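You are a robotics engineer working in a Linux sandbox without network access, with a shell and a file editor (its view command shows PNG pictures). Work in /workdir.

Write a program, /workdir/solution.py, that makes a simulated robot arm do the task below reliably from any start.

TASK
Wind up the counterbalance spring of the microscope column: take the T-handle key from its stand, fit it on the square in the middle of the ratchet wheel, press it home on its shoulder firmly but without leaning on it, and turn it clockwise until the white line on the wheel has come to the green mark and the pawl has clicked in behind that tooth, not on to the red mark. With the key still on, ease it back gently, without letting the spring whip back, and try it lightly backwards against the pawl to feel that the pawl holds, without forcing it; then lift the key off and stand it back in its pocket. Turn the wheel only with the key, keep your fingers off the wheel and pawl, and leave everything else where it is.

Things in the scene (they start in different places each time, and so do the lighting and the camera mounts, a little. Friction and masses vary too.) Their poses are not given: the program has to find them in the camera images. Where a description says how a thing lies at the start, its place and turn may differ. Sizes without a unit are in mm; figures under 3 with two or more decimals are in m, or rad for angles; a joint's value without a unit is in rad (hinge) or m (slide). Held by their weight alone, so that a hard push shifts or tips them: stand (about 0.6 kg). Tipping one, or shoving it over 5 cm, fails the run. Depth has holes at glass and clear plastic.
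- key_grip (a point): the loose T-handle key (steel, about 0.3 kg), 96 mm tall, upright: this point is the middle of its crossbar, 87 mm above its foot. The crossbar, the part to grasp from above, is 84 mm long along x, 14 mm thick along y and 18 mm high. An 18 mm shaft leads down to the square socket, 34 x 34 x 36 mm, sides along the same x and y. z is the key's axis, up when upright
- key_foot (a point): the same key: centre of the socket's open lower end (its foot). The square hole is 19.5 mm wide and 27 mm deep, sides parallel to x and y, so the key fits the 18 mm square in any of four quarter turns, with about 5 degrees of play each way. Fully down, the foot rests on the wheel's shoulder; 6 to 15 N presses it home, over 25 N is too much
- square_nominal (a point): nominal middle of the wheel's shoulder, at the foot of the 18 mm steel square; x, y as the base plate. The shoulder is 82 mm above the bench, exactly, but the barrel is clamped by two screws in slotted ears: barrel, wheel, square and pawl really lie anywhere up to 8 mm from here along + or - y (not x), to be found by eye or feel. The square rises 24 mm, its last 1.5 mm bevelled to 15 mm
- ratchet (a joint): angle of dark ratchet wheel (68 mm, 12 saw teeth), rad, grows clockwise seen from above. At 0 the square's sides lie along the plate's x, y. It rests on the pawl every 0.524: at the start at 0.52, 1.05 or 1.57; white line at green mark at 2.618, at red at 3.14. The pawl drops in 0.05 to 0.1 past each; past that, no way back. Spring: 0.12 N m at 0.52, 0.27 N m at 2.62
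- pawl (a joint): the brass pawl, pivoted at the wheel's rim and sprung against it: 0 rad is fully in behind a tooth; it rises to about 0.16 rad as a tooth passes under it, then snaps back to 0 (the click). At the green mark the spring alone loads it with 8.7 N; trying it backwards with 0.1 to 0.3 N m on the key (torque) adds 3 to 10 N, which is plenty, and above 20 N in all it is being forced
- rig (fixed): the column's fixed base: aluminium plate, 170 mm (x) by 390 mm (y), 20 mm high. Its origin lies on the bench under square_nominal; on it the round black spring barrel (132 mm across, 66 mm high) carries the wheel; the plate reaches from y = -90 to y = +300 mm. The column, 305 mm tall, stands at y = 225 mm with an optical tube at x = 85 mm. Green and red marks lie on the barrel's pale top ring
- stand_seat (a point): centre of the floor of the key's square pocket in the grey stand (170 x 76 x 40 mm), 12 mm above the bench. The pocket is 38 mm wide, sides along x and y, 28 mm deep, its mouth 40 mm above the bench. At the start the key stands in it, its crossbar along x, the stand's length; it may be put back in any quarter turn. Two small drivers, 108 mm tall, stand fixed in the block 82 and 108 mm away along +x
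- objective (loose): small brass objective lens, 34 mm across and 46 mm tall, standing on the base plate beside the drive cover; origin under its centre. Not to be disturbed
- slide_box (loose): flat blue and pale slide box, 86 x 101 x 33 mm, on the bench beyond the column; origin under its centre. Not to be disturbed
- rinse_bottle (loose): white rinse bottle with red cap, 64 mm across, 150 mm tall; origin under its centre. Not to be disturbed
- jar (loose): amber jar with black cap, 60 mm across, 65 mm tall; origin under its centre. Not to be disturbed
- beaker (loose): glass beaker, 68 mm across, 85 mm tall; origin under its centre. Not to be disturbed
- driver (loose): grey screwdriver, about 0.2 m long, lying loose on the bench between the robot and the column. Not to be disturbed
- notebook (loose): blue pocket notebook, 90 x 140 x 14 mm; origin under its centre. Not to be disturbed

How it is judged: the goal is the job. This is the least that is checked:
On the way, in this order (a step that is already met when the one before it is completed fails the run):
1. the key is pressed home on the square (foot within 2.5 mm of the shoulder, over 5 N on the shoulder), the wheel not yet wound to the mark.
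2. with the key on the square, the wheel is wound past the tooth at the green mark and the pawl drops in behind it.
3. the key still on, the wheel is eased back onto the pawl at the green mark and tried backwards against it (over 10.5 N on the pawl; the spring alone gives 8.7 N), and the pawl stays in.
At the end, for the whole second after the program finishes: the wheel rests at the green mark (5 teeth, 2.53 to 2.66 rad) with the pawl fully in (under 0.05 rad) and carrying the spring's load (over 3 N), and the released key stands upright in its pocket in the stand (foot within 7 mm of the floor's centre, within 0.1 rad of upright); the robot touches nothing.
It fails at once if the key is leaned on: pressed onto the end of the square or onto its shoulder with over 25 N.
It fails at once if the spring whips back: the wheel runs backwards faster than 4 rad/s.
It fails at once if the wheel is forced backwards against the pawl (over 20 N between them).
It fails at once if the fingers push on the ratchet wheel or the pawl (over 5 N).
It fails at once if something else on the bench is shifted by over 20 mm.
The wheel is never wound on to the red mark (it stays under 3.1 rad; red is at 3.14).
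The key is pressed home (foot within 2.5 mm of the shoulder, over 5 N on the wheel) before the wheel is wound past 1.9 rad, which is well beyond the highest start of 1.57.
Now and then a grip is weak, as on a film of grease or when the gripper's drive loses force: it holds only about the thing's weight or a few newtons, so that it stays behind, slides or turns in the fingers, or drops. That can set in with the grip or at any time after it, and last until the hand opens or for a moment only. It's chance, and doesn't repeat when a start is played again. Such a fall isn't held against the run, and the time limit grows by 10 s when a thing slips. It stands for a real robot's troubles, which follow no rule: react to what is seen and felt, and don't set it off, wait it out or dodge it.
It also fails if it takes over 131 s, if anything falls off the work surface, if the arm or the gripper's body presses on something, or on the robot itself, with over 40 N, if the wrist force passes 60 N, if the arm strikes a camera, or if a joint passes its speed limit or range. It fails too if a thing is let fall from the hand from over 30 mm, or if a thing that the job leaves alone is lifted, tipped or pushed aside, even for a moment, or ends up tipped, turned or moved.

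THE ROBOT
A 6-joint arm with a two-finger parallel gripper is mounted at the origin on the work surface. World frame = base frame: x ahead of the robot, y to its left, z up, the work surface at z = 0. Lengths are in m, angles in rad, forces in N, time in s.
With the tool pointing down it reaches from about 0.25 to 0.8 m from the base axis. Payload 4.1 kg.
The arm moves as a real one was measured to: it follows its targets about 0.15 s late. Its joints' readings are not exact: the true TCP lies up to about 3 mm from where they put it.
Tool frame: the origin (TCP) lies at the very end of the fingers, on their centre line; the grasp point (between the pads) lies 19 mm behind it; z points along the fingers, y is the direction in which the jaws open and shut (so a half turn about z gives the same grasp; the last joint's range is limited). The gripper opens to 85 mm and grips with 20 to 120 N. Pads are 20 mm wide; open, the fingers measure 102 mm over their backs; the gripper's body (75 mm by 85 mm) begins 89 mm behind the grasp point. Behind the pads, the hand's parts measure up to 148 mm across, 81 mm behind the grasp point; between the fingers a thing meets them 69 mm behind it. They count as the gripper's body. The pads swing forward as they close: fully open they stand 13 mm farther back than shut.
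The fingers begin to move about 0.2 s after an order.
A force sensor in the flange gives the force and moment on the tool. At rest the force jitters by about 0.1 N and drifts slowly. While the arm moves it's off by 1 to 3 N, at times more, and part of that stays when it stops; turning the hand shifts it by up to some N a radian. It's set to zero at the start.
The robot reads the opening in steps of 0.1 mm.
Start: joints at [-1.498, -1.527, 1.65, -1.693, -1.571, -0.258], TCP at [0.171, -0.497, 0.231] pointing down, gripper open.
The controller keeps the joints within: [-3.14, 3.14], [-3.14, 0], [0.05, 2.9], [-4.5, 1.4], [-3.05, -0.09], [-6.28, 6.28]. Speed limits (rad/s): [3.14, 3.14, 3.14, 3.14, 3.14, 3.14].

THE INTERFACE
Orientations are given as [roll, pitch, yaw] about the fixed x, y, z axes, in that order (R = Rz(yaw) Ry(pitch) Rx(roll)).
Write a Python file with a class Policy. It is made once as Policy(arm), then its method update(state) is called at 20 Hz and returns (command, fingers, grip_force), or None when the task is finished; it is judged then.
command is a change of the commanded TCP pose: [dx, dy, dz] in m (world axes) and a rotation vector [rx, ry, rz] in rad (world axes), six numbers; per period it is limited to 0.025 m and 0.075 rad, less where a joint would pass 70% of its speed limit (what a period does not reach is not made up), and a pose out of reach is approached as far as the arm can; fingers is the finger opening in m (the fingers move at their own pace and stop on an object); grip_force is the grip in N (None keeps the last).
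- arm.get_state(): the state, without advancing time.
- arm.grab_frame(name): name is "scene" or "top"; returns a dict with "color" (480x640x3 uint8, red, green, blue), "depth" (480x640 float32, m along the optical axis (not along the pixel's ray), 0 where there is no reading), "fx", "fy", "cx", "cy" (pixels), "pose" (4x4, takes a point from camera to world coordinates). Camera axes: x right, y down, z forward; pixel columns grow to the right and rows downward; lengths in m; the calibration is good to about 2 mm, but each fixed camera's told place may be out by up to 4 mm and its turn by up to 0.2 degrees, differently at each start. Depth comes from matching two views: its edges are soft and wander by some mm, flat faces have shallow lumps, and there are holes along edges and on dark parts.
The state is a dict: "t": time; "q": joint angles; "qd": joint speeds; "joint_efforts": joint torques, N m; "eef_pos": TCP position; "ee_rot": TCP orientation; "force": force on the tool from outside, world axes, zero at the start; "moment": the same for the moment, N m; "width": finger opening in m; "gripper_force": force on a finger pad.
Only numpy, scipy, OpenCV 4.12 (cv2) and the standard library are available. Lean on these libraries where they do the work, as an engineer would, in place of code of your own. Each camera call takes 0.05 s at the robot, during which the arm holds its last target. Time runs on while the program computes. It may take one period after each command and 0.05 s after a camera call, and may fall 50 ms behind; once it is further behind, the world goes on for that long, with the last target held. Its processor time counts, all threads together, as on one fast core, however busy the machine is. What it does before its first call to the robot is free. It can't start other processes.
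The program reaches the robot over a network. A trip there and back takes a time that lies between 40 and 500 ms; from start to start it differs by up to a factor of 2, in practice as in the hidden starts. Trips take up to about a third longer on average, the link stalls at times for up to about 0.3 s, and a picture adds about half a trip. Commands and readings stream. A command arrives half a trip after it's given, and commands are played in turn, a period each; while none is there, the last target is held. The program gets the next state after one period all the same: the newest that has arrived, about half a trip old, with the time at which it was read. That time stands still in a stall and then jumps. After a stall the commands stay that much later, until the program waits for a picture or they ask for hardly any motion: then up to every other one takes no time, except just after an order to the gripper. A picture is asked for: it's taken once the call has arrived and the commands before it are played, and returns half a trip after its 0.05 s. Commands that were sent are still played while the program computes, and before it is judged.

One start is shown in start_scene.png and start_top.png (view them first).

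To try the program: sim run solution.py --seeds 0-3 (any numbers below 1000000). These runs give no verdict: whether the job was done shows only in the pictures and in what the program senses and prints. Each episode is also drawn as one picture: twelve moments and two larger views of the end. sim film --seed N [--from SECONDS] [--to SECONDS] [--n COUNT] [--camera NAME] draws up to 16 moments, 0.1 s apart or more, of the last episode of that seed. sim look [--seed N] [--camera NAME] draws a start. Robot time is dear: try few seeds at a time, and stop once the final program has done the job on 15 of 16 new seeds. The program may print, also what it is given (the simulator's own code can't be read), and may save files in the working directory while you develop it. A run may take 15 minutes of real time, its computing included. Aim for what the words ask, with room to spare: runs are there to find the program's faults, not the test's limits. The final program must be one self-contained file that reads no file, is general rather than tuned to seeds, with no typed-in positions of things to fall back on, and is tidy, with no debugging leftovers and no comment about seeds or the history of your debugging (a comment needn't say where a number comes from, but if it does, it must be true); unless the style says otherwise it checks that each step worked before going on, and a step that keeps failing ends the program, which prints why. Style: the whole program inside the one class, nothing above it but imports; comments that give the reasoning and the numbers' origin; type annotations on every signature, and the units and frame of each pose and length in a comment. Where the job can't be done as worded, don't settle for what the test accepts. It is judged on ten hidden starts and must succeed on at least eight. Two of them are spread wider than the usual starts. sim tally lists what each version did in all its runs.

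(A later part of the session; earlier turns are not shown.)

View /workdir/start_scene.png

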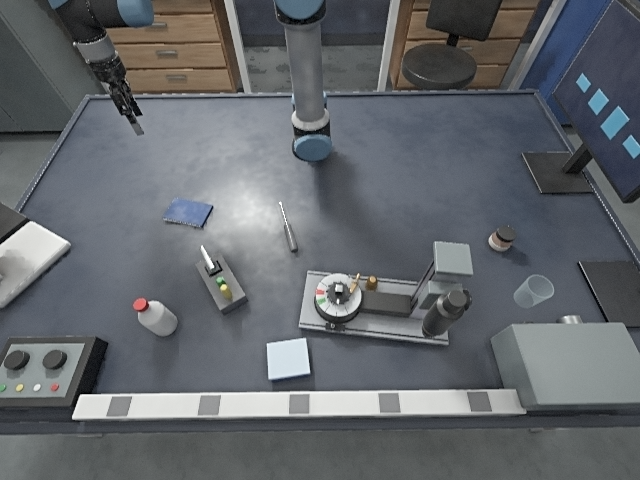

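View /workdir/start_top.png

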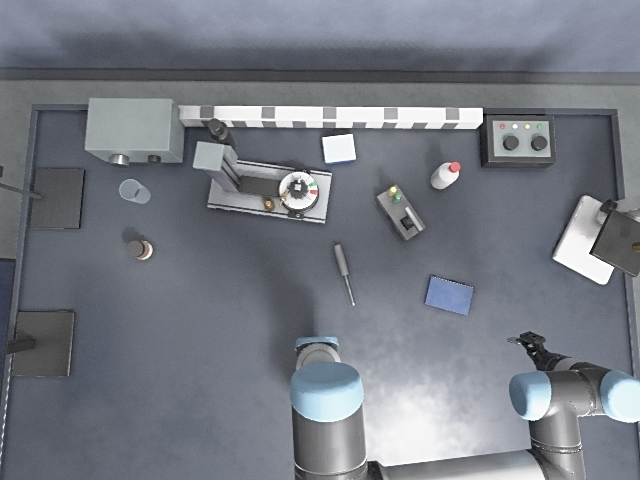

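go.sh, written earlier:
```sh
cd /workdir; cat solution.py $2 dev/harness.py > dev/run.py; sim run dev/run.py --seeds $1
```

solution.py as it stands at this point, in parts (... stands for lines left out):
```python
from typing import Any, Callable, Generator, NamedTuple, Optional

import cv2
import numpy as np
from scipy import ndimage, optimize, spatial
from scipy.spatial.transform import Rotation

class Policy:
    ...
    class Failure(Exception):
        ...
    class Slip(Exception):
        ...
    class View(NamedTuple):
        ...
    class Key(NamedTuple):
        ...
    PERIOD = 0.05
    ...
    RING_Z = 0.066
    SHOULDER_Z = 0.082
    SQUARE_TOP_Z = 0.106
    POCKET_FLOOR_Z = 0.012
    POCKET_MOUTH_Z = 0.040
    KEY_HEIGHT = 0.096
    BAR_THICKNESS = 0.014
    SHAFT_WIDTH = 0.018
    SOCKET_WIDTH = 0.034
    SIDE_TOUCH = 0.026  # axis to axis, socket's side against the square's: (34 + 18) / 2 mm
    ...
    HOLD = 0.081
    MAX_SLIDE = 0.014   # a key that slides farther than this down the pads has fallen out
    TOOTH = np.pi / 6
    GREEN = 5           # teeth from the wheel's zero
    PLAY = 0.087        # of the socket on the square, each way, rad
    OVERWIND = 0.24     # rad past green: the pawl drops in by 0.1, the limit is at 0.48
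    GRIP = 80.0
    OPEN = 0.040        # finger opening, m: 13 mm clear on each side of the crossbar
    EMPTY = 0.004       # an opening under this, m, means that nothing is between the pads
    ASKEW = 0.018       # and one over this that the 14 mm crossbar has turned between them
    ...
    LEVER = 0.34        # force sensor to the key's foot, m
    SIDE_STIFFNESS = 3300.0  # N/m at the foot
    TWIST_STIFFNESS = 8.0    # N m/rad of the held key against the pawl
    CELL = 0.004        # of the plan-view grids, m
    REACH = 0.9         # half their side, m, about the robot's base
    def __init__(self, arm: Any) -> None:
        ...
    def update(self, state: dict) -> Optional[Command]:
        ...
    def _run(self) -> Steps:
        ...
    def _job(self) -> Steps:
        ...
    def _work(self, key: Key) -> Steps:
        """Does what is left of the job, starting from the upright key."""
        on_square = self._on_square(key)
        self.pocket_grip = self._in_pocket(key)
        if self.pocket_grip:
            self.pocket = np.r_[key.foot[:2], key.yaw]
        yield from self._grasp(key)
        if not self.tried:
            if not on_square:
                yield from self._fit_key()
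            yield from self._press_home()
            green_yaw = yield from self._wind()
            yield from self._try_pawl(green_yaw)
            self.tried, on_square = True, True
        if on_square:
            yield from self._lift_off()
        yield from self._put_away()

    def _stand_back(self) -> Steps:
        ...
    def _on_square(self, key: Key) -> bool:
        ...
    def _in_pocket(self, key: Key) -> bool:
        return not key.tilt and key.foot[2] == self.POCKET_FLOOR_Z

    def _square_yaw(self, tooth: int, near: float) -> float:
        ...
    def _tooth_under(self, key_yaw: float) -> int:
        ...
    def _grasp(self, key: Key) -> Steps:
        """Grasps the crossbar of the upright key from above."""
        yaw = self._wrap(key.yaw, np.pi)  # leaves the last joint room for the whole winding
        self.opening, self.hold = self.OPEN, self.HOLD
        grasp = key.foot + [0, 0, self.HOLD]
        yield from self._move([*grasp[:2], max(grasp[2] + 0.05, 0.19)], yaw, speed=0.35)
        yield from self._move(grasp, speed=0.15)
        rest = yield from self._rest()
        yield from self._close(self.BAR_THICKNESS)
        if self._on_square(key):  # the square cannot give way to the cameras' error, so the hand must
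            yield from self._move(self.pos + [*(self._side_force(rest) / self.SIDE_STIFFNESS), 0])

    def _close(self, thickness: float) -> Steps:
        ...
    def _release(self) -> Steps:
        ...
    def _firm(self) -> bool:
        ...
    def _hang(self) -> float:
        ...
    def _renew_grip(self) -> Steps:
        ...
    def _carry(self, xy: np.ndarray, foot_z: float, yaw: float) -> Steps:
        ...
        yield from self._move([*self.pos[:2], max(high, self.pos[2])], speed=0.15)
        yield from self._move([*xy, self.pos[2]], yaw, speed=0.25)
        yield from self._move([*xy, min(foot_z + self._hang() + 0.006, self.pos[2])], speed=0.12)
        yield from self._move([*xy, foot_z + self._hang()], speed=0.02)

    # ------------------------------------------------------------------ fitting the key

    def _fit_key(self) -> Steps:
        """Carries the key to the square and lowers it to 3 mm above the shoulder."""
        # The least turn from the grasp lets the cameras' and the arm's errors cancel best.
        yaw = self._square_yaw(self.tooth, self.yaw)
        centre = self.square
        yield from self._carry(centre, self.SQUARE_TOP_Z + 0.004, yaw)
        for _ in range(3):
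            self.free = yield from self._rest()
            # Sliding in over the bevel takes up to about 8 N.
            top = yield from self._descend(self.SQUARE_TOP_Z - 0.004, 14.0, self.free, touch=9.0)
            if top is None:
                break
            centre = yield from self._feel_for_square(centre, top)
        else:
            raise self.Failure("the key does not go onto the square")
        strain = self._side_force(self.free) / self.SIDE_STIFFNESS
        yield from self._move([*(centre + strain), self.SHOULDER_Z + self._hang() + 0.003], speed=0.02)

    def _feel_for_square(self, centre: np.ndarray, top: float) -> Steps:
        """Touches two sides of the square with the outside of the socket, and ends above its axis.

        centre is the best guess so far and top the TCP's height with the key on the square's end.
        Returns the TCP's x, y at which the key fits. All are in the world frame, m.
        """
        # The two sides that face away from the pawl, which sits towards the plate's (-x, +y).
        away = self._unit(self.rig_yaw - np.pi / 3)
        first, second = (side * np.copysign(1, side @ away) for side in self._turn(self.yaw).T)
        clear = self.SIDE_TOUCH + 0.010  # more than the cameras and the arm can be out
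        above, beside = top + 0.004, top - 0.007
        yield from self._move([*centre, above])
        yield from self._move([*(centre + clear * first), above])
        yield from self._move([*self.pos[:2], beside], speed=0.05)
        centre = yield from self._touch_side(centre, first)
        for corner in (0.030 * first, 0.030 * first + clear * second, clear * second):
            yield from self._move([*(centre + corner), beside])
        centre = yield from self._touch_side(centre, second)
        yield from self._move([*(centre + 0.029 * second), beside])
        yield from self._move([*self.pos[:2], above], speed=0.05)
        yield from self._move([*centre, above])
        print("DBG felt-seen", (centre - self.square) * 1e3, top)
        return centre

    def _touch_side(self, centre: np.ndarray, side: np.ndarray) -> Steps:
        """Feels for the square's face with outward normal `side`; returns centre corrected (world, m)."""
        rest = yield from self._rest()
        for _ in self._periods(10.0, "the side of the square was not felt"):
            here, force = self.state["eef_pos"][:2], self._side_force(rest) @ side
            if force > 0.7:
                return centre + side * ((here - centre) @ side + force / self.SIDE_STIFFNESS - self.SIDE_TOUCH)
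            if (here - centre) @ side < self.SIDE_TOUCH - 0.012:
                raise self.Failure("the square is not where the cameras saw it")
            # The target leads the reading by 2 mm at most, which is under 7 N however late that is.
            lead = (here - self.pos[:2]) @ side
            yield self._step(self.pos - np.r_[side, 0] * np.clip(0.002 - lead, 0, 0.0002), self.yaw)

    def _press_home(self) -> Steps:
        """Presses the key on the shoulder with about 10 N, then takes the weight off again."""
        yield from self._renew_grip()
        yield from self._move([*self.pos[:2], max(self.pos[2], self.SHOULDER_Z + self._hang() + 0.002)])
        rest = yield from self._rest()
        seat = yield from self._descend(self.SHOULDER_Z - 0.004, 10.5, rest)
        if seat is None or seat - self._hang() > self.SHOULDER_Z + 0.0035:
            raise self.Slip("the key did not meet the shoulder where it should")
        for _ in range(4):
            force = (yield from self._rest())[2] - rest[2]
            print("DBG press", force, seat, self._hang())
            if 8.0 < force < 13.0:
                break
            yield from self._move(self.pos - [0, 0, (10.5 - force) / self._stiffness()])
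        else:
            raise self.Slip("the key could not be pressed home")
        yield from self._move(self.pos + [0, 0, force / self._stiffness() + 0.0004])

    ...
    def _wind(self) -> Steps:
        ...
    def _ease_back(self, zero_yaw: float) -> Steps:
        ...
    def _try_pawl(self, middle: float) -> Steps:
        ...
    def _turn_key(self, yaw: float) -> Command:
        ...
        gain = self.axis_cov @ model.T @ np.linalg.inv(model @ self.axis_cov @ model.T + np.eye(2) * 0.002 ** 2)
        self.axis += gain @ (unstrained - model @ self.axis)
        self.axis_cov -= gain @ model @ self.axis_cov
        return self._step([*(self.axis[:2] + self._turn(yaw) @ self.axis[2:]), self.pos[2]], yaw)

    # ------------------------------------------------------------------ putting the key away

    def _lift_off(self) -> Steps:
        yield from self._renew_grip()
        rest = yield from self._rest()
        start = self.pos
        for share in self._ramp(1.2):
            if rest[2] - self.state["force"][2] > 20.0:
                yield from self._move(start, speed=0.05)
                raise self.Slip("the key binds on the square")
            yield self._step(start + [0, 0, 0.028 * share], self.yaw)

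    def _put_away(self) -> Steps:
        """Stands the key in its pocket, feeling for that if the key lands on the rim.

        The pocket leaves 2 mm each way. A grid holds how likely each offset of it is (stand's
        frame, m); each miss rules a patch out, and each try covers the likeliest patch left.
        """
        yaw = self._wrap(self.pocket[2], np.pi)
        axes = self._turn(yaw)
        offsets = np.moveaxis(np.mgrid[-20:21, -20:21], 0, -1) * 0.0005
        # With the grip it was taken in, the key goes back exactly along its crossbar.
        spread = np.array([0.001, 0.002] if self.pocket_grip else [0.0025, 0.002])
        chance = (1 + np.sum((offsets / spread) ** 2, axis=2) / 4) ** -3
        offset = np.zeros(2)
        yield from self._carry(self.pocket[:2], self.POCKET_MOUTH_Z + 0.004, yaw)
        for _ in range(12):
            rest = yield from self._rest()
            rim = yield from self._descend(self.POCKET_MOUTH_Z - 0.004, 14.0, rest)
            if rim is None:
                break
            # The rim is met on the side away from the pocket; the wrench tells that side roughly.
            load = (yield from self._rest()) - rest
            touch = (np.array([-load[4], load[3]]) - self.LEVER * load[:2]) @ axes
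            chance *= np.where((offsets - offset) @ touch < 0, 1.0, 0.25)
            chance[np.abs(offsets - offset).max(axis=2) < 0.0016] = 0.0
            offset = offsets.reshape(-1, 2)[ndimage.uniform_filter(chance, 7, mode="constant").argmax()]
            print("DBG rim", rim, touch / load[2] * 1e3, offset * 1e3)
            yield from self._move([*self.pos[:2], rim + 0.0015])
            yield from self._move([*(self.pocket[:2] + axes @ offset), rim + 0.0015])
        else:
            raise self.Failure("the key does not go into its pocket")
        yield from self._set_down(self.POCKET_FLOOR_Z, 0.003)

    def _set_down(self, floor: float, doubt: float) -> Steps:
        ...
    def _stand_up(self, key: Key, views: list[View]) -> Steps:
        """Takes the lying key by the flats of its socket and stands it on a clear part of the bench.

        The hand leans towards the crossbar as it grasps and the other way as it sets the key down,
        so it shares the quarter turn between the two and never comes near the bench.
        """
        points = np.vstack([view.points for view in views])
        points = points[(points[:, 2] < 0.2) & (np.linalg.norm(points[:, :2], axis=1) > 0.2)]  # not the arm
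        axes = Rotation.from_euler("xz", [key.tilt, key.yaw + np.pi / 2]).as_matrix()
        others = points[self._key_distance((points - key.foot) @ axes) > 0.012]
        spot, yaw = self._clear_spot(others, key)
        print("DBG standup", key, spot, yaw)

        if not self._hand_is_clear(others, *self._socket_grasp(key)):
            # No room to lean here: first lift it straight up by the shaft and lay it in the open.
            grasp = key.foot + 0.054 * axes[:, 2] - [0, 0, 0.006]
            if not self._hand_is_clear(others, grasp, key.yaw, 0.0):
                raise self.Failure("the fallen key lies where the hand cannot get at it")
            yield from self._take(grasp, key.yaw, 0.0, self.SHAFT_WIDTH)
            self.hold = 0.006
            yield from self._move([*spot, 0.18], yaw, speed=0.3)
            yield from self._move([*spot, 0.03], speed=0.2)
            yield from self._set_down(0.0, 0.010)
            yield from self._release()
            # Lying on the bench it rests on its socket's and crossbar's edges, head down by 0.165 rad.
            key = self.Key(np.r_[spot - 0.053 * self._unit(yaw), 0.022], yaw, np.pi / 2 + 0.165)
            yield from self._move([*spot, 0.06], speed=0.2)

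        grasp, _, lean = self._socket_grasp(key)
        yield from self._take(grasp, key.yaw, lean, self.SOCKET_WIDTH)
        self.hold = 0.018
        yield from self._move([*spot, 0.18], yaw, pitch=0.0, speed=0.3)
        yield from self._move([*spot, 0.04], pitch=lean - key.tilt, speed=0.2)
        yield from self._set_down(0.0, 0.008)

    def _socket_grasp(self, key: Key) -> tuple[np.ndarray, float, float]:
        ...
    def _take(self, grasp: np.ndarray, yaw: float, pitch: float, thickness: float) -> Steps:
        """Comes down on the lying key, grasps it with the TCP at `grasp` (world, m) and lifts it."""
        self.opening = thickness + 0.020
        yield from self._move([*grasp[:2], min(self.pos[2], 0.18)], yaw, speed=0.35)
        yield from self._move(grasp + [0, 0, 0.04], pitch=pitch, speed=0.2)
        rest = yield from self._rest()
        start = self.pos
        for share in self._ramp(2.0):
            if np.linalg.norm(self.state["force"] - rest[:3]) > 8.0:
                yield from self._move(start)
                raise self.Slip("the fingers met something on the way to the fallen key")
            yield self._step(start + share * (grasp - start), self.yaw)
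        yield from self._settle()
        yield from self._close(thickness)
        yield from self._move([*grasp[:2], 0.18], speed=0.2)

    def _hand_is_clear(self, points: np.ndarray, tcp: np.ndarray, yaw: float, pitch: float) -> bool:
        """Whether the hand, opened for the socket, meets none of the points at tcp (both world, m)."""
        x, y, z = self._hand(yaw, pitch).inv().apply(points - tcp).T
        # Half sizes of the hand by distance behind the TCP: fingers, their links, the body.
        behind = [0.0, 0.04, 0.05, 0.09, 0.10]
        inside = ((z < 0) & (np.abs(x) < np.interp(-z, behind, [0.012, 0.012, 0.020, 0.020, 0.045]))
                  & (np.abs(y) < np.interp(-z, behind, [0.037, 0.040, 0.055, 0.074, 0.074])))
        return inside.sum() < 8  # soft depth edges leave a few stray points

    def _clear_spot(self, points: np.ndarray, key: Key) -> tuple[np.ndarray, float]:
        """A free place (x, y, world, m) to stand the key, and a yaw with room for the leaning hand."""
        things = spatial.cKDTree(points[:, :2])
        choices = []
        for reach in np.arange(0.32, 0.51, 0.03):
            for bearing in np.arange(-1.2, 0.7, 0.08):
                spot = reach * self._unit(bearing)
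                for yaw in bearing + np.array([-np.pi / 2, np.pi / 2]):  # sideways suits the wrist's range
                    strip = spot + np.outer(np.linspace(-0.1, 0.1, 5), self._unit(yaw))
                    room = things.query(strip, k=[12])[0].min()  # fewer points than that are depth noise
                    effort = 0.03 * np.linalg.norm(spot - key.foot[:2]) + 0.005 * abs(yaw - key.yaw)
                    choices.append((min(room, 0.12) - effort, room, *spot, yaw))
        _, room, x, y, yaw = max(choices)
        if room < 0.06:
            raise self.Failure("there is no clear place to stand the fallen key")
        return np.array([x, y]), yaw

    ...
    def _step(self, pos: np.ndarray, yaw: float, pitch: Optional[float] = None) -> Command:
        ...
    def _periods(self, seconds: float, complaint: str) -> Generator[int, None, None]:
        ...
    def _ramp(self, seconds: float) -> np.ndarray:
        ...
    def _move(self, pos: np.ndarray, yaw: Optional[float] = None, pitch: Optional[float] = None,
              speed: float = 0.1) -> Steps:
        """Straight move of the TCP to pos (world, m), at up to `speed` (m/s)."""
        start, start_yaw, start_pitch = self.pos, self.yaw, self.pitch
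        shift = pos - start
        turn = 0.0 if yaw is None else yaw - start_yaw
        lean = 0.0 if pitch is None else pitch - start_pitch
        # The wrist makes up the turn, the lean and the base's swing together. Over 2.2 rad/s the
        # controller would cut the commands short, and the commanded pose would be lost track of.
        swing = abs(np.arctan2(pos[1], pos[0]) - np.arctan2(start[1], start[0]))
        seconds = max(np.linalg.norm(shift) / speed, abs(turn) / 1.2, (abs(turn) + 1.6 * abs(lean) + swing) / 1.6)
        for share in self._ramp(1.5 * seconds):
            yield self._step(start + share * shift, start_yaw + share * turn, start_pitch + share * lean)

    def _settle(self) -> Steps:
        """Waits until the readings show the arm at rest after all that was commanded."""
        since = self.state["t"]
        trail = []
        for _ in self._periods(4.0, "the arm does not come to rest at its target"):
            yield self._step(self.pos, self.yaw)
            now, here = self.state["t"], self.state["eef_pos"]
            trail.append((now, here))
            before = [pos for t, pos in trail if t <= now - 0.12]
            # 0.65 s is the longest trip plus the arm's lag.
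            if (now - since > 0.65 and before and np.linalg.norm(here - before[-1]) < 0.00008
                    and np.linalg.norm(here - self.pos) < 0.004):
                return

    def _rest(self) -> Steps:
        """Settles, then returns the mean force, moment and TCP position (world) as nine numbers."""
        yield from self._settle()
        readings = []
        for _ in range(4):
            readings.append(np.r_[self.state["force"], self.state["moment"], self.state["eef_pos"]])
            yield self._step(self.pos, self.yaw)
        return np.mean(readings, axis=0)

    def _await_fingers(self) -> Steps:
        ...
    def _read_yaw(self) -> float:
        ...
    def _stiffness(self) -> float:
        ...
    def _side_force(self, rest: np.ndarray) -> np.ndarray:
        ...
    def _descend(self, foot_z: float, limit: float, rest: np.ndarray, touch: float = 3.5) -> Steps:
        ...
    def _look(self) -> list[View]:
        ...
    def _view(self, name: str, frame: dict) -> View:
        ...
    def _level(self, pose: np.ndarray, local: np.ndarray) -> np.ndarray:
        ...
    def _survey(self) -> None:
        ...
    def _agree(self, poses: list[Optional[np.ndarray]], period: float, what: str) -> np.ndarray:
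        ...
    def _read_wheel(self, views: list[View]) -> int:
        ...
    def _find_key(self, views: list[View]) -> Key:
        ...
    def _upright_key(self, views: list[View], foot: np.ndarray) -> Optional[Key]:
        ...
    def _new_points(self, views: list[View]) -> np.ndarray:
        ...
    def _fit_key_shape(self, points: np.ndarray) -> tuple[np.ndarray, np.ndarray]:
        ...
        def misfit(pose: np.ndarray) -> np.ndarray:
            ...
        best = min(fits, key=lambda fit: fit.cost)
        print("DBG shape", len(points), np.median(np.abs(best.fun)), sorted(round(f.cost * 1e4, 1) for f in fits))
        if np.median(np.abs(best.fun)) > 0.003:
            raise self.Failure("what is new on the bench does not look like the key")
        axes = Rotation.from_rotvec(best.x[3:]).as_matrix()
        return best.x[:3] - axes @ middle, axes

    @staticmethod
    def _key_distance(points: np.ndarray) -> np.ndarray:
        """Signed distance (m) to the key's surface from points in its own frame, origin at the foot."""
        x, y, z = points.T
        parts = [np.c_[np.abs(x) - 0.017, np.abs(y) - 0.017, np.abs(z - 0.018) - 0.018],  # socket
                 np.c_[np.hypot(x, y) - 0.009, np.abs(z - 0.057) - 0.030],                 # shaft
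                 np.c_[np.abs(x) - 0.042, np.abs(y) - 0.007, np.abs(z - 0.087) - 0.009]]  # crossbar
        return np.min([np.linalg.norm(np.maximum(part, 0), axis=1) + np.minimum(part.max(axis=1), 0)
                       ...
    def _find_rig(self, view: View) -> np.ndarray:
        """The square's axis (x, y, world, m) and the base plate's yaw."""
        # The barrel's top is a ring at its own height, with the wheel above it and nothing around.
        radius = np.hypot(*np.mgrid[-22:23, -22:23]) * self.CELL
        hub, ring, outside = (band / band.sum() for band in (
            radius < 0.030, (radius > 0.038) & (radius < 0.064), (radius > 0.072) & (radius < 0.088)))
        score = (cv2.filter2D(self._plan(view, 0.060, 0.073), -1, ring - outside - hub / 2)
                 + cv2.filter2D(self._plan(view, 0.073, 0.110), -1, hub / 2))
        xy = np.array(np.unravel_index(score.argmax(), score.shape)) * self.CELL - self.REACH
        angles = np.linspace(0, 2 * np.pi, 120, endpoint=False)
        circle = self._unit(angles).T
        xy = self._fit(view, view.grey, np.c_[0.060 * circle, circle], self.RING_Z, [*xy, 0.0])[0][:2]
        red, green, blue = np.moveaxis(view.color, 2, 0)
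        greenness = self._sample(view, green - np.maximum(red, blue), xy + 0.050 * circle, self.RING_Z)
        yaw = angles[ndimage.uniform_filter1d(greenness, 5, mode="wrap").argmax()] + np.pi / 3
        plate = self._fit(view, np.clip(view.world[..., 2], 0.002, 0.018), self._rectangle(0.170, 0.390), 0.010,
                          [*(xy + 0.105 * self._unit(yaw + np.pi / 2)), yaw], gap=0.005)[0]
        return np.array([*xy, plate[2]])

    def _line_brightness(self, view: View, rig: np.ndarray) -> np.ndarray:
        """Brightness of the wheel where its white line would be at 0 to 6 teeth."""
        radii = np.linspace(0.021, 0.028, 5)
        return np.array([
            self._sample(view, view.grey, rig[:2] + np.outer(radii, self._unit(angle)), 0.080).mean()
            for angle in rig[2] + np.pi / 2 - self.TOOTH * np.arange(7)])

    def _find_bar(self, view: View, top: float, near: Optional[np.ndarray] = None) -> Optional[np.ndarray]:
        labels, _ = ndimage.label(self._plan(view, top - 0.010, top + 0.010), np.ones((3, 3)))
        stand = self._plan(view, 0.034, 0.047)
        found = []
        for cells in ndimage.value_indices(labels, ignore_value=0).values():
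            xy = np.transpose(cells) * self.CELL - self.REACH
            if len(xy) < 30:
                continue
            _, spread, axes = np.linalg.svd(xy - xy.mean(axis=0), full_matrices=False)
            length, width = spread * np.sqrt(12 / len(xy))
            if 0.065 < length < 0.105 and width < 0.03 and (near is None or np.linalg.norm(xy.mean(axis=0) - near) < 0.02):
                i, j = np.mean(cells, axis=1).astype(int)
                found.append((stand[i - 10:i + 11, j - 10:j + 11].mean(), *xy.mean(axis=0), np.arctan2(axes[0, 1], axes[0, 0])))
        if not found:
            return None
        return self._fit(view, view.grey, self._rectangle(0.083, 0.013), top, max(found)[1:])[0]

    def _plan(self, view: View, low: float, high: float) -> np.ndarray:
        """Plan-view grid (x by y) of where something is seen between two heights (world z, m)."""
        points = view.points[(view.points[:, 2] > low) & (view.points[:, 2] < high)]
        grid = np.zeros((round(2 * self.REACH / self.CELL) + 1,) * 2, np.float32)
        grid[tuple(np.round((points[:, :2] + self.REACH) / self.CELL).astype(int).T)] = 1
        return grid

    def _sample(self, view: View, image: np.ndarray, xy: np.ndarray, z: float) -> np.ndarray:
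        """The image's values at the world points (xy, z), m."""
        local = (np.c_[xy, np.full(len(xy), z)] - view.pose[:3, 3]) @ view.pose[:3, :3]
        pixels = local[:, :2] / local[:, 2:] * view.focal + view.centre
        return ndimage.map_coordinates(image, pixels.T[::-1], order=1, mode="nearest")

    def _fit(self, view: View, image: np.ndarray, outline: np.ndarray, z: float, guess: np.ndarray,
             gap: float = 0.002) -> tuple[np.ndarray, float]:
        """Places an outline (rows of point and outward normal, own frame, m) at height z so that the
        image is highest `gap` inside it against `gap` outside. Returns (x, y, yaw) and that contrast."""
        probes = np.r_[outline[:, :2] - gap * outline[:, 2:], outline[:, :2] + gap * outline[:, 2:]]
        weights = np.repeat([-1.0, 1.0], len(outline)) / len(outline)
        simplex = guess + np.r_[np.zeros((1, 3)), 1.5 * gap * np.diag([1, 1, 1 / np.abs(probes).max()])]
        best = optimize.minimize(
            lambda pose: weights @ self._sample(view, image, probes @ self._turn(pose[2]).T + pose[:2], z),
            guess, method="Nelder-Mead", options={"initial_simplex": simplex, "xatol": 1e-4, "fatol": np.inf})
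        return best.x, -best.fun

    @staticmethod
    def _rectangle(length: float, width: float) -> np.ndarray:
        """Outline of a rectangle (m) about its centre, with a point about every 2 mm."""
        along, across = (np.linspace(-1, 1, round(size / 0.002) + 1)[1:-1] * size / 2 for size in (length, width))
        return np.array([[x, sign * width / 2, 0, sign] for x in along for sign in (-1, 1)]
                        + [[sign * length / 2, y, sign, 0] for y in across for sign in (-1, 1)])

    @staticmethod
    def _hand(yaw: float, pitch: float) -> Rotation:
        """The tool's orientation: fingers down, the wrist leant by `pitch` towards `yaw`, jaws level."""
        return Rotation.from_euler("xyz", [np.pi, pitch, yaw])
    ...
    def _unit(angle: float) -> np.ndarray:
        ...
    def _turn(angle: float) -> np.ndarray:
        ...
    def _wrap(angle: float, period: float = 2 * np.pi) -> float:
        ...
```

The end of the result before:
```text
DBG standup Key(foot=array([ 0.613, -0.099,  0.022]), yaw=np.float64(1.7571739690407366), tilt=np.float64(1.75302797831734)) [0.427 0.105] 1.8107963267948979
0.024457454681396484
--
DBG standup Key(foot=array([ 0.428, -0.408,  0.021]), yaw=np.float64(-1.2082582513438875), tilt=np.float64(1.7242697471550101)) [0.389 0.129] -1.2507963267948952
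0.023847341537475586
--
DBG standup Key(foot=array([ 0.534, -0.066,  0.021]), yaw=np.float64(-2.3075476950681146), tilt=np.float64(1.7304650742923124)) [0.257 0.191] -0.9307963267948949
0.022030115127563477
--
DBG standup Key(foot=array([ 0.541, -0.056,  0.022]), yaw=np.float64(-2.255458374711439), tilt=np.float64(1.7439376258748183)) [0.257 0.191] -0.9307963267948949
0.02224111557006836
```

```bash
cd /workdir; python3 - <<'E'
s=open('solution.py').read()
def rep(a,b):
    global s
    assert s.count(a)==1,(a,s.count(a)); s=s.replace(a,b)
def between(a,b,new):
    global s
    i=s.index(a); j=s.index(b,i); s=s[:i]+new+s[j:]
rep("Any, Callable, ","Any, ")
between("        if not self.tried:\n            if not on_square:","        if on_square:\n            yield from self._lift_off()",'''        if not self.tried and not on_square:
            on_square = yield from self._fit_key()
        if not self.tried and on_square:
            yield from self._press_home()
            green_yaw = yield from self._wind()
            yield from self._try_pawl(green_yaw)
            self.tried = True
''')
rep("return not key.tilt and key.foot[2] == self.POCKET_FLOOR_Z","return not key.tilt and np.linalg.norm(key.foot - [*self.pocket[:2], self.POCKET_FLOOR_Z]) < 0.020")
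between("    def _fit_key(self)","    def _press_home",'''    def _fit_key(self) -> Steps:
        """Carries the key to the square and lowers it to just above the shoulder; False if it won't go."""
        # The least turn from the grasp lets the cameras' and the arm's errors cancel best.
        yaw = self._square_yaw(self.tooth, self.yaw)
        yield from self._carry(self.square, self.SQUARE_TOP_Z + 0.004, yaw)
        for tries_left in (2, 1, 0):
            rest = yield from self._rest()
            # Sliding in over the bevel was measured to take up to about 8 N.
            top = yield from self._descend(self.SQUARE_TOP_Z - 0.004, 14.0, rest, touch=9.0)
            if top is None:
                break
            if not (tries_left and (yield from self._feel_for_square(top))):
                print(f"{self.state['t']:.1f} s: the key does not go onto the square; putting it back.")
                return False
        centre = self.pos[:2] + self._side_force(rest) / self.SIDE_STIFFNESS
        if not (yield from self._probe([*centre, self.SHOULDER_Z + self._hang() + 0.004], 0.015, 10.0, rest)):
            raise self.Slip("the key binds on the square")
        return True

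    def _feel_for_square(self, top: float) -> Steps:
        """Touches two sides of the square with the outside of the socket; True if both were felt.

        `top` is the TCP's height with the key on the square's end (world z, m). The key ends up
        just above that, over the square's axis.
        """
        # The two sides that face away from the pawl, which sits towards the plate's (-x, +y).
        away = self._unit(self.rig_yaw - np.pi / 3)
        first, second = (side * np.copysign(1, side @ away) for side in self._turn(self.yaw).T)
        clear = self.SIDE_TOUCH + 0.010  # more than the cameras and the arm can be out
        above, beside = top + 0.004, top - 0.007
        centre = self.pos[:2]
        yield from self._move([*centre, above])
        yield from self._move([*(centre + clear * first), above])
        yield from self._move([*self.pos[:2], beside], speed=0.05)
        centre = yield from self._touch_side(centre, first)
        if centre is not None:
            for corner in (0.030 * first, 0.030 * first + clear * second, clear * second):
                yield from self._move([*(centre + corner), beside])
            centre = yield from self._touch_side(centre, second)
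        if centre is not None:
            yield from self._move([*(centre + 0.029 * second), beside])
            yield from self._move([*self.pos[:2], above], speed=0.05)
            yield from self._move([*centre, above])
            print("DBG felt-seen", (centre - self.square) * 1e3, top)
        return centre is not None

    def _touch_side(self, centre: np.ndarray, side: np.ndarray) -> Steps:
        """Feels for the square's face whose outward normal is `side`.

        Returns `centre` (world, m) corrected along that normal, or None if nothing was felt.
        """
        rest = yield from self._rest()
        for _ in self._periods(15.0, "the arm does not advance towards the square"):
            here, force = self.state["eef_pos"][:2], self._side_force(rest) @ side
            distance = (here - centre) @ side
            if force > 0.7:
                return centre + side * (distance + force / self.SIDE_STIFFNESS - self.SIDE_TOUCH)
            if distance < self.SIDE_TOUCH - 0.012:
                return None
            # The target leads the reading by 2 mm at most, which is under 7 N however late that is.
            lead = (here - self.pos[:2]) @ side
            yield self._step(self.pos - np.r_[side, 0] * np.clip(0.002 - lead, 0, 0.0002), self.yaw)

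''')
between("        rest = yield from self._rest()\n        start = self.pos\n        for share in self._ramp(1.2)","    def _put_away",'''        if not (yield from self._probe(self.pos + [0, 0, 0.028], 0.035, 20.0, (yield from self._rest()))):
            raise self.Slip("the key binds on the square")

''')
rep('''    def _lift_off(self) -> Steps:
''','''    def _lift_off(self) -> Steps:
        """Draws the key straight up until its foot is 4 mm above the square."""
''')
between("        rest = yield from self._rest()\n        start = self.pos\n        for share in self._ramp(2.0)","        yield from self._settle()\n        yield from self._close(thickness)",'''        if not (yield from self._probe(grasp, 0.03, 8.0, (yield from self._rest()))):
            raise self.Slip("the fingers met something on the way to the fallen key")
''')
rep('''    def _settle(self)''','''    def _probe(self, pos: np.ndarray, speed: float, limit: float, rest: np.ndarray) -> Steps:
        """Like _move, where no contact is expected: if the vertical force strays from `rest` by
        `limit` newtons, it goes back to where that was read and returns False."""
        start = self.pos
        for share in self._ramp(1.5 * np.linalg.norm(pos - start) / speed):
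            if abs(self.state["force"][2] - rest[2]) > limit:
                yield from self._move(self.state["eef_pos"])
                return False
            yield self._step(start + share * (pos - start), self.yaw)
        return True

    def _settle(self)''')
rep('''        for share in self._ramp(1.5 * seconds):
            yield self._step(start + share * shift, start_yaw + share * turn, start_pitch + share * lean)
''','''        nearest = min(0.32, np.hypot(*start[:2]), np.hypot(*pos[:2]))
        for share in self._ramp(1.5 * seconds):
            point = start + share * shift
            point[:2] *= max(1.0, nearest / np.hypot(*point[:2]))  # goes round the base, not close by it
            yield self._step(point, start_yaw + share * turn, start_pitch + share * lean)
''')
rep('''            touch = (np.array([-load[4]''','''            if load[2] < 2.0:  # it only brushed the rim
                continue
            touch = (np.array([-load[4]''')
rep('''        points = points[(points[:, 2] < 0.2) & (np.linalg.norm(points[:, :2], axis=1) > 0.2)]  # not the arm
''','''        # Leave out the arm: its base, and all that is high up except the column.
        ceiling = np.where(np.linalg.norm(points[:, :2] - self.square, axis=1) < 0.3, 0.32, 0.2)
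        points = points[(points[:, 2] < ceiling) & (np.linalg.norm(points[:, :2], axis=1) > 0.2)]
''')
between("        # Half sizes of the hand","        return inside.sum()",'''        # Half sizes of the hand by distance behind the TCP: fingers, their links, the body, the wrist.
        behind = [0.0, 0.04, 0.05, 0.09, 0.10, 0.20, 0.25]
        inside = ((z < 0) & (np.abs(x) < np.interp(-z, behind, [0.012, 0.012, 0.02, 0.02, 0.045, 0.045, 0.08]))
                  & (np.abs(y) < np.interp(-z, behind, [0.037, 0.04, 0.055, 0.074, 0.074, 0.074, 0.12])))
''')
rep("        things = spatial.cKDTree(points[:, :2])\n","        things, tall_things = spatial.cKDTree(points[:, :2]), spatial.cKDTree(points[points[:, 2] > 0.08, :2])\n")
rep('''                    room = things.query(strip, k=[12])[0].min()  # fewer points than that are depth noise
''','''                    wrist = spot + np.outer([-0.3, -0.2, 0.2], self._unit(yaw))
                    # Distances to the 12th nearest point: fewer than that may be depth noise.
                    room = min(things.query(strip, k=[12])[0].min(), tall_things.query(wrist, k=[12])[0].min() - 0.05)
''')
between("    def _find_bar(","    def _plan(",'''    def _find_bar(self, view: View, top: float, near: Optional[np.ndarray] = None) -> Optional[np.ndarray]:
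        """The (x, y, yaw) of a level crossbar whose top is at height `top`, world, m; None if there is none.

        It is sought within 20 mm of `near` if that is given, and otherwise above the stand's block.
        """
        labels, _ = ndimage.label(self._plan(view, top - 0.010, top + 0.010), np.ones((3, 3)))
        block = ndimage.uniform_filter(self._plan(view, self.POCKET_MOUTH_Z - 0.006, self.POCKET_MOUTH_Z + 0.007), 21)
        found = []
        for cells in ndimage.value_indices(labels, ignore_value=0).values():
            xy = np.transpose(cells) * self.CELL - self.REACH
            if len(xy) < 30:
                continue
            middle = xy.mean(axis=0)
            _, spread, axes = np.linalg.svd(xy - middle, full_matrices=False)
            length, width = spread * np.sqrt(12 / len(xy))  # of a rectangle with the same spread
            support = block[tuple(np.mean(cells, axis=1).astype(int))]
            placed = support > 0.25 if near is None else np.linalg.norm(middle - near) < 0.02
            if near is None and 0.055 < length < 0.115 and width < 0.035: print("DBG cand", np.round([length, width, support, *middle], 3), len(xy))
            if placed and 0.060 < length < 0.105 and width < 0.03:
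                found.append((support, *middle, np.arctan2(axes[0, 1], axes[0, 0])))
        if not found:
            return None
        # Depth edges wander, so the bright top is fitted in the picture; it shows 1 mm undersize.
        return self._fit(view, view.grey, self._rectangle(0.083, 0.013), top, np.array(max(found)[1:]))

''')
between("    def _fit(self","    @staticmethod\n    def _rectangle",'''    def _fit(self, view: View, image: np.ndarray, outline: np.ndarray, z: float, guess: np.ndarray,
             gap: float = 0.002) -> np.ndarray:
        """Places an outline at height z so that the image is highest `gap` inside it against `gap` outside.

        The outline's rows are a point and its outward normal (own frame, m). `guess` and the result
        are its (x, y, yaw), world, m.
        """
        probes = np.r_[outline[:, :2] - gap * outline[:, 2:], outline[:, :2] + gap * outline[:, 2:]]
        weights = np.repeat([-1.0, 1.0], len(outline))

        def cost(pose: np.ndarray) -> float:
            return weights @ self._sample(view, image, probes @ self._turn(pose[2]).T + pose[:2], z)

        simplex = guess + np.r_[np.zeros((1, 3)), 1.5 * gap * np.diag([1, 1, 1 / np.abs(probes).max()])]
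        return optimize.minimize(cost, guess, method="Nelder-Mead",
                                 options={"initial_simplex": simplex, "xatol": 1e-4, "fatol": np.inf}).x

''')
between("        angles = np.linspace(0, 2","    def _line_brightness",'''        if score.max() < 0.8:  # 1.5 would be a perfect match
            raise self.Failure("the spring barrel was not found")
        # The pale ring, 60 mm in radius as measured in the pictures, gives the axis.
        angles = np.linspace(0, 2 * np.pi, 120, endpoint=False)
        circle = self._unit(angles).T
        xy = self._fit(view, view.grey, np.c_[0.060 * circle, circle], self.RING_Z, np.r_[xy, 0.0])[:2]
        # The green mark is 60 degrees clockwise of the plate's x; the plate's long edges refine that.
        red, green, blue = np.moveaxis(view.color, 2, 0)
        greenness = self._sample(view, green - np.maximum(red, blue), xy + 0.050 * circle, self.RING_Z)
        yaw = angles[ndimage.uniform_filter1d(greenness, 5, mode="wrap").argmax()] + np.pi / 3
        plate = self._fit(view, np.clip(view.world[..., 2], 0.002, 0.018), self._rectangle(0.170, 0.390), 0.010,
                          np.r_[xy + 0.105 * self._unit(yaw + np.pi / 2), yaw], gap=0.005)
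        return np.r_[xy, plate[2]]

''')
open('solution.py','w').write(s)
E
cat > dev/vo.py <<'E'

B0=Policy
class Policy(B0):
    def _job(s):
        s._survey(); yield from ()
        print('RIG',np.round((s.rigs[0]-s.rigs[1])*[1e3,1e3,57.3],1),[np.round(s._line_brightness(v,r)).astype(int).tolist() for v,r in zip(s.background,s.rigs)])
E
sh dev/go.sh 100-129 dev/vo.py | grep -E "survey|RIG|cand|Stopped|Error" | cut -c1-130
```

```text
    DBG cand [ 0.078  0.013  0.472  0.554 -0.398] 53
    DBG cand [ 0.078  0.018  0.58   0.555 -0.394] 69
    DBG survey [0.62108506 0.10324235] 6.007406554141056 2 [ 0.55242782 -0.39611581 -0.22601714]
    RIG [-2.1 -5.2  0. ] [[85, 77, 224, 86, 98, 101, 104], [70, 74, 204, 79, 83, 81, 98]]
    DBG cand [ 0.078  0.013  0.467  0.562 -0.242] 59
    DBG cand [ 0.08   0.012  0.567  0.572 -0.236] 53
    DBG survey [ 0.62408757 -0.00566318] 6.343511728208016 1 [ 0.57000035 -0.23818976  0.43154852]
    RIG [-3.3 -1.2  0.1] [[84, 237, 65, 71, 79, 84, 98], [76, 190, 68, 66, 75, 87, 89]]
    DBG cand [ 0.079  0.013  0.501  0.594 -0.266] 57
    DBG cand [ 0.055  0.034  0.068  0.54  -0.512] 78
    DBG cand [0.07  0.026 0.084 0.581 0.396] 31
    DBG cand [ 0.078  0.016  0.576  0.594 -0.271] 69
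    DBG survey [0.54808561 0.19813637] 6.166127453665911 1 [ 0.59128434 -0.26865841 -0.22158633]
    RIG [5.5 1.3 0.2] [[85, 221, 71, 80, 88, 90, 100], [65, 177, 66, 60, 82, 74, 87]]
    DBG cand [ 0.079  0.014  0.474  0.444 -0.415] 62
    DBG cand [ 0.074  0.013  0.546  0.452 -0.42 ] 57
    DBG cand [ 0.056  0.035  0.084  0.568 -0.537] 85
    DBG survey [0.46632595 0.02947997] 6.499475653369727 1 [ 0.44436547 -0.41792481  0.21234362]
    RIG [0.6 6.9 0.3] [[128, 249, 98, 90, 71, 90, 93], [109, 222, 113, 66, 59, 83, 85]]
    DBG cand [ 0.079  0.012  0.551  0.545 -0.22 ] 55
    DBG cand [ 0.077  0.015  0.565  0.552 -0.219] 67
    DBG survey [0.68299643 0.0995088 ] 6.059752094132822 1 [ 0.54653369 -0.21923324 -0.18897692]
    RIG [-0.7 -0.8  0.5] [[78, 227, 59, 64, 79, 91, 86], [71, 197, 62, 63, 71, 77, 80]]
    DBG cand [ 0.075  0.014  0.46   0.541 -0.315] 60
    DBG cand [ 0.082  0.013  0.567  0.542 -0.318] 58
    DBG survey [0.64913949 0.05556367] 6.289715876548634 2 [ 0.54094771 -0.31834275  0.47519608]
    RIG [6.2 2.7 0.5] [[63, 58, 187, 63, 65, 69, 72], [73, 74, 184, 83, 81, 82, 81]]
    DBG cand [ 0.073  0.015  0.472  0.459 -0.33 ] 59
    DBG cand [ 0.078  0.016  0.551  0.466 -0.329] 67
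    DBG cand [ 0.055  0.032  0.068  0.531 -0.542] 77
    DBG cand [0.076 0.024 0.057 0.578 0.3  ] 30
    DBG survey [0.55791828 0.09503781] 6.2607534398365985 2 [ 0.46229468 -0.33081255 -0.32603135]
    RIG [ 0.2 -2.7 -0.5] [[99, 99, 248, 83, 75, 78, 98], [111, 124, 235, 80, 63, 76, 93]]
    DBG cand [ 0.068  0.011  0.508  0.416 -0.249] 47
    DBG cand [ 0.08   0.016  0.533  0.425 -0.248] 65
    DBG cand [0.072 0.024 0.059 0.509 0.367] 32
    DBG survey [0.52241368 0.15377862] 6.421397175901686 1 [ 0.41848805 -0.24837279 -0.3925562 ]
    RIG [-4.1  0.3 -0.2] [[70, 221, 57, 70, 77, 89, 89], [68, 183, 58, 68, 58, 76, 79]]
    DBG cand [ 0.072  0.01   0.549  0.608 -0.288] 42
    DBG cand [ 0.081  0.015  0.59   0.605 -0.286] 72
    DBG survey [0.69782178 0.13924746] 6.196216744918091 1 [ 0.60654898 -0.28686598 -0.24891671]
    RIG [ 5.8 -2.6  0.6] [[95, 230, 62, 64, 74, 98, 90], [93, 221, 77, 65, 87, 95, 95]]
    DBG cand [ 0.076  0.011  0.497  0.428 -0.301] 52
    DBG cand [ 0.056  0.035  0.059  0.556 -0.483] 70
    DBG cand [ 0.083  0.014  0.506  0.431 -0.291] 56
    DBG survey [0.46007923 0.1253904 ] 6.180961735925919 1 [ 0.42868736 -0.29667799  0.0931738 ]
    RIG [-0.7 -6.  -0.2] [[134, 243, 99, 78, 78, 95, 121], [150, 213, 117, 75, 86, 118, 136]]
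    DBG cand [ 0.075  0.014  0.463  0.406 -0.281] 59
    DBG cand [ 0.084  0.014  0.549  0.405 -0.28 ] 65
    DBG survey [ 0.62592619 -0.03011451] 6.283635845346644 2 [ 0.40500693 -0.2807354  -0.65483221]
    RIG [-0.2 -0.2  0.8] [[110, 79, 213, 67, 79, 90, 89], [88, 86, 205, 71, 85, 91, 100]]
    DBG cand [ 0.078  0.014  0.467  0.568 -0.369] 58
    DBG cand [ 0.085  0.012  0.562  0.57  -0.363] 55
    DBG cand [ 0.057  0.033  0.057  0.609 -0.457] 74
    DBG survey [0.62524158 0.0690599 ] 6.374832487746501 2 [ 0.56656477 -0.36735593  0.49605791]
    RIG [ 4.4 -5.2 -0.1] [[75, 75, 210, 68, 75, 79, 93], [71, 67, 181, 60, 73, 74, 80]]
    DBG cand [ 0.077  0.013  0.488  0.459 -0.258] 60
    DBG cand [ 0.081  0.013  0.56   0.467 -0.257] 54
    DBG survey [0.50558096 0.08230082] 5.997717666346865 3 [ 0.46035363 -0.25955655  0.26434658]
    RIG [-1.5  1.7 -0.1] [[61, 64, 54, 200, 71, 77, 78], [71, 61, 64, 194, 66, 76, 79]]
    DBG cand [ 0.074  0.014  0.49   0.462 -0.387] 57
    DBG cand [ 0.079  0.015  0.501  0.46  -0.387] 63
    DBG survey [ 0.5407535  -0.02977758] 6.348485001925621 3 [ 0.45788141 -0.38851086  0.26451223]
    RIG [5.8 0.4 0.4] [[85, 69, 71, 211, 75, 80, 95], [76, 88, 69, 196, 74, 77, 81]]
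    DBG cand [ 0.085  0.011  0.506  0.602 -0.322] 53
    DBG cand [ 0.058  0.032  0.066  0.526 -0.503] 80
    DBG cand [ 0.081  0.019  0.565  0.607 -0.318] 86
    DBG survey [ 0.54306273 -0.04283031] 6.406534938854758 1 [ 0.60386667 -0.31964929 -0.53166873]
    RIG [-0.4 -4.9 -0.2] [[97, 247, 83, 84, 60, 70, 86], [90, 224, 110, 81, 58, 65, 79]]
    DBG cand [ 0.081  0.014  0.517  0.538 -0.26 ] 61
    DBG cand [ 0.081  0.013  0.556  0.549 -0.263] 62
    DBG survey [0.67411889 0.19390468] 6.473413003726403 3 [ 0.54261067 -0.26211161  0.09678101]
    RIG [-2.7  3.4 -0.2] [[97, 85, 85, 209, 74, 82, 88], [92, 101, 92, 185, 90, 94, 97]]
    DBG cand [ 0.075  0.013  0.46   0.508 -0.342] 55
    DBG cand [ 0.083  0.014  0.576  0.51  -0.343] 61
    DBG survey [0.49858659 0.06252136] 6.551130763019673 2 [ 0.50940404 -0.34232769 -0.08116929]
    RIG [ 2.4 -1.5 -0. ] [[103, 100, 235, 94, 78, 83, 92], [117, 114, 226, 124, 77, 57, 94]]
    DBG cand [ 0.076  0.013  0.497  0.451 -0.248] 52
    DBG cand [ 0.076  0.016  0.522  0.449 -0.25 ] 65
    DBG survey [ 0.6161507 -0.081752 ] 6.199657433601497 1 [ 0.44647538 -0.24813167 -0.17073036]
    RIG [4.1 2.5 0.4] [[105, 236, 89, 85, 96, 110, 119], [99, 211, 79, 75, 80, 93, 98]]
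    DBG cand [ 0.076  0.012  0.508  0.429 -0.269] 52
    DBG cand [ 0.077  0.014  0.503  0.428 -0.272] 58
    DBG survey [0.6637552 0.1269423] 6.116449082090371 2 [ 0.42277746 -0.27215106  0.12553302]
    RIG [3.8 2.8 0.6] [[92, 76, 203, 63, 80, 86, 98], [94, 90, 188, 67, 83, 89, 93]]
    DBG cand [ 0.074  0.012  0.476  0.569 -0.317] 49
    DBG cand [ 0.08   0.012  0.535  0.572 -0.323] 57
    DBG survey [0.66780772 0.11934676] 6.06814309058446 1 [ 0.56778184 -0.32140461  0.51789879]
    RIG [0.7 4.  0.3] [[75, 196, 64, 79, 81, 101, 94], [77, 180, 60, 72, 87, 87, 95]]
    DBG cand [ 0.069  0.013  0.497  0.576 -0.28 ] 48
    DBG cand [ 0.058  0.034  0.077  0.533 -0.499] 74
    DBG cand [ 0.081  0.017  0.528  0.578 -0.28 ] 75
    DBG survey [ 0.57264986 -0.02934847] 6.374721934373983 1 [ 0.57744332 -0.28098273 -0.21276329]
    RIG [0.8 0.2 0.2] [[85, 237, 65, 66, 66, 74, 75], [91, 190, 83, 72, 72, 73, 75]]
    DBG cand [ 0.083  0.014  0.497  0.511 -0.392] 58
    DBG cand [0.059 0.023 0.039 0.748 0.479] 30
    DBG cand [ 0.076  0.016  0.571  0.517 -0.386] 66
    DBG survey [0.62112825 0.14653193] 6.330078083877183 1 [ 0.5096762  -0.39086416  0.18909985]
    RIG [-0.7 -4.7  0.4] [[80, 207, 69, 73, 87, 100, 95], [62, 180, 63, 68, 71, 78, 76]]
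    DBG cand [ 0.075  0.013  0.499  0.453 -0.208] 56
    DBG cand [ 0.071  0.012  0.567  0.461 -0.203] 46
    DBG survey [0.52483091 0.04077906] 6.10708392321548 2 [ 0.45033159 -0.20763764  0.36049337]
    RIG [ 2.1 -2.5  0.7] [[90, 86, 178, 75, 80, 82, 90], [95, 85, 191, 62, 72, 83, 74]]
    DBG cand [ 0.075  0.011  0.497  0.541 -0.318] 48
    DBG cand [ 0.077  0.019  0.56   0.54  -0.321] 78
    DBG cand [ 0.059  0.035  0.066  0.569 -0.506] 81
    DBG survey [ 0.46862426 -0.01387337] 6.0965909287109845 1 [ 0.53908301 -0.31873373 -0.55281259]
    RIG [2.7 0.6 0.8] [[97, 245, 92, 90, 70, 95, 102], [88, 225, 99, 75, 48, 81, 83]]
    DBG cand [ 0.075  0.012  0.499  0.581 -0.199] 52
    DBG cand [ 0.056  0.033  0.082  0.546 -0.536] 78
    DBG cand [ 0.08   0.015  0.524  0.577 -0.194] 71
    DBG survey [0.65824322 0.15452603] 6.433057394019608 2 [ 0.57810004 -0.19644963 -0.53397975]
    RIG [ 5.3 -6.1  0.1] [[107, 92, 236, 72, 73, 82, 96], [102, 100, 231, 73, 67, 93, 98]]
    DBG cand [ 0.086  0.012  0.54   0.517 -0.286] 50
    DBG cand [ 0.084  0.013  0.569  0.52  -0.286] 59
    DBG cand [ 0.056  0.033  0.068  0.575 -0.526] 76
    DBG survey [0.69495751 0.12567213] 6.0935868909301165 1 [ 0.51746766 -0.28710739 -0.1182062 ]
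    RIG [ 2.1 -0.1 -0.5] [[101, 225, 80, 84, 93, 102, 118], [96, 223, 83, 80, 96, 98, 104]]
    DBG cand [ 0.075  0.012  0.481  0.426 -0.246] 48
    DBG cand [ 0.082  0.017  0.56   0.422 -0.237] 69
    DBG cand [0.062 0.018 0.095 0.417 0.405] 31
    DBG cand [ 0.057  0.032  0.082  0.628 -0.502] 72
    DBG survey [0.46948357 0.20021954] 6.571544161307567 2 [ 0.42225018 -0.2415952  -0.7253583 ]
    RIG [ 3.6 -5.1  0.3] [[67, 73, 201, 71, 85, 82, 92], [73, 72, 159, 76, 77, 76, 83]]
    DBG cand [ 0.08   0.012  0.476  0.521 -0.297] 54
    DBG cand [ 0.081  0.014  0.601  0.532 -0.299] 63
    DBG survey [ 0.50090705 -0.02393425] 6.528072415121116 2 [ 0.52671716 -0.29795148 -0.61432038]
    RIG [-3.   1.   0.1] [[99, 99, 239, 93, 86, 80, 86], [105, 102, 229, 101, 88, 80, 87]]
    DBG cand [ 0.078  0.011  0.51   0.551 -0.249] 51
    DBG cand [ 0.081  0.014  0.601  0.551 -0.246] 64
    DBG survey [0.63038084 0.1361441 ] 6.2209473343739345 1 [ 0.54705783 -0.24935559  0.06471201]
    RIG [ 4.2 -2.7  0. ] [[70, 206, 69, 81, 87, 85, 92], [63, 181, 62, 60, 71, 76, 76]]
    DBG cand [ 0.08   0.013  0.494  0.47  -0.352] 58
    DBG cand [ 0.074  0.015  0.528  0.477 -0.354] 62
    DBG cand [ 0.056  0.03   0.075  0.54  -0.511] 74
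    DBG survey [0.51127898 0.06617135] 6.521611371539169 1 [ 0.47135285 -0.35288947  0.03764323]
    RIG [-1.8  3.9 -0.2] [[113, 236, 70, 67, 77, 100, 103], [79, 192, 67, 63, 73, 91, 97]]
```

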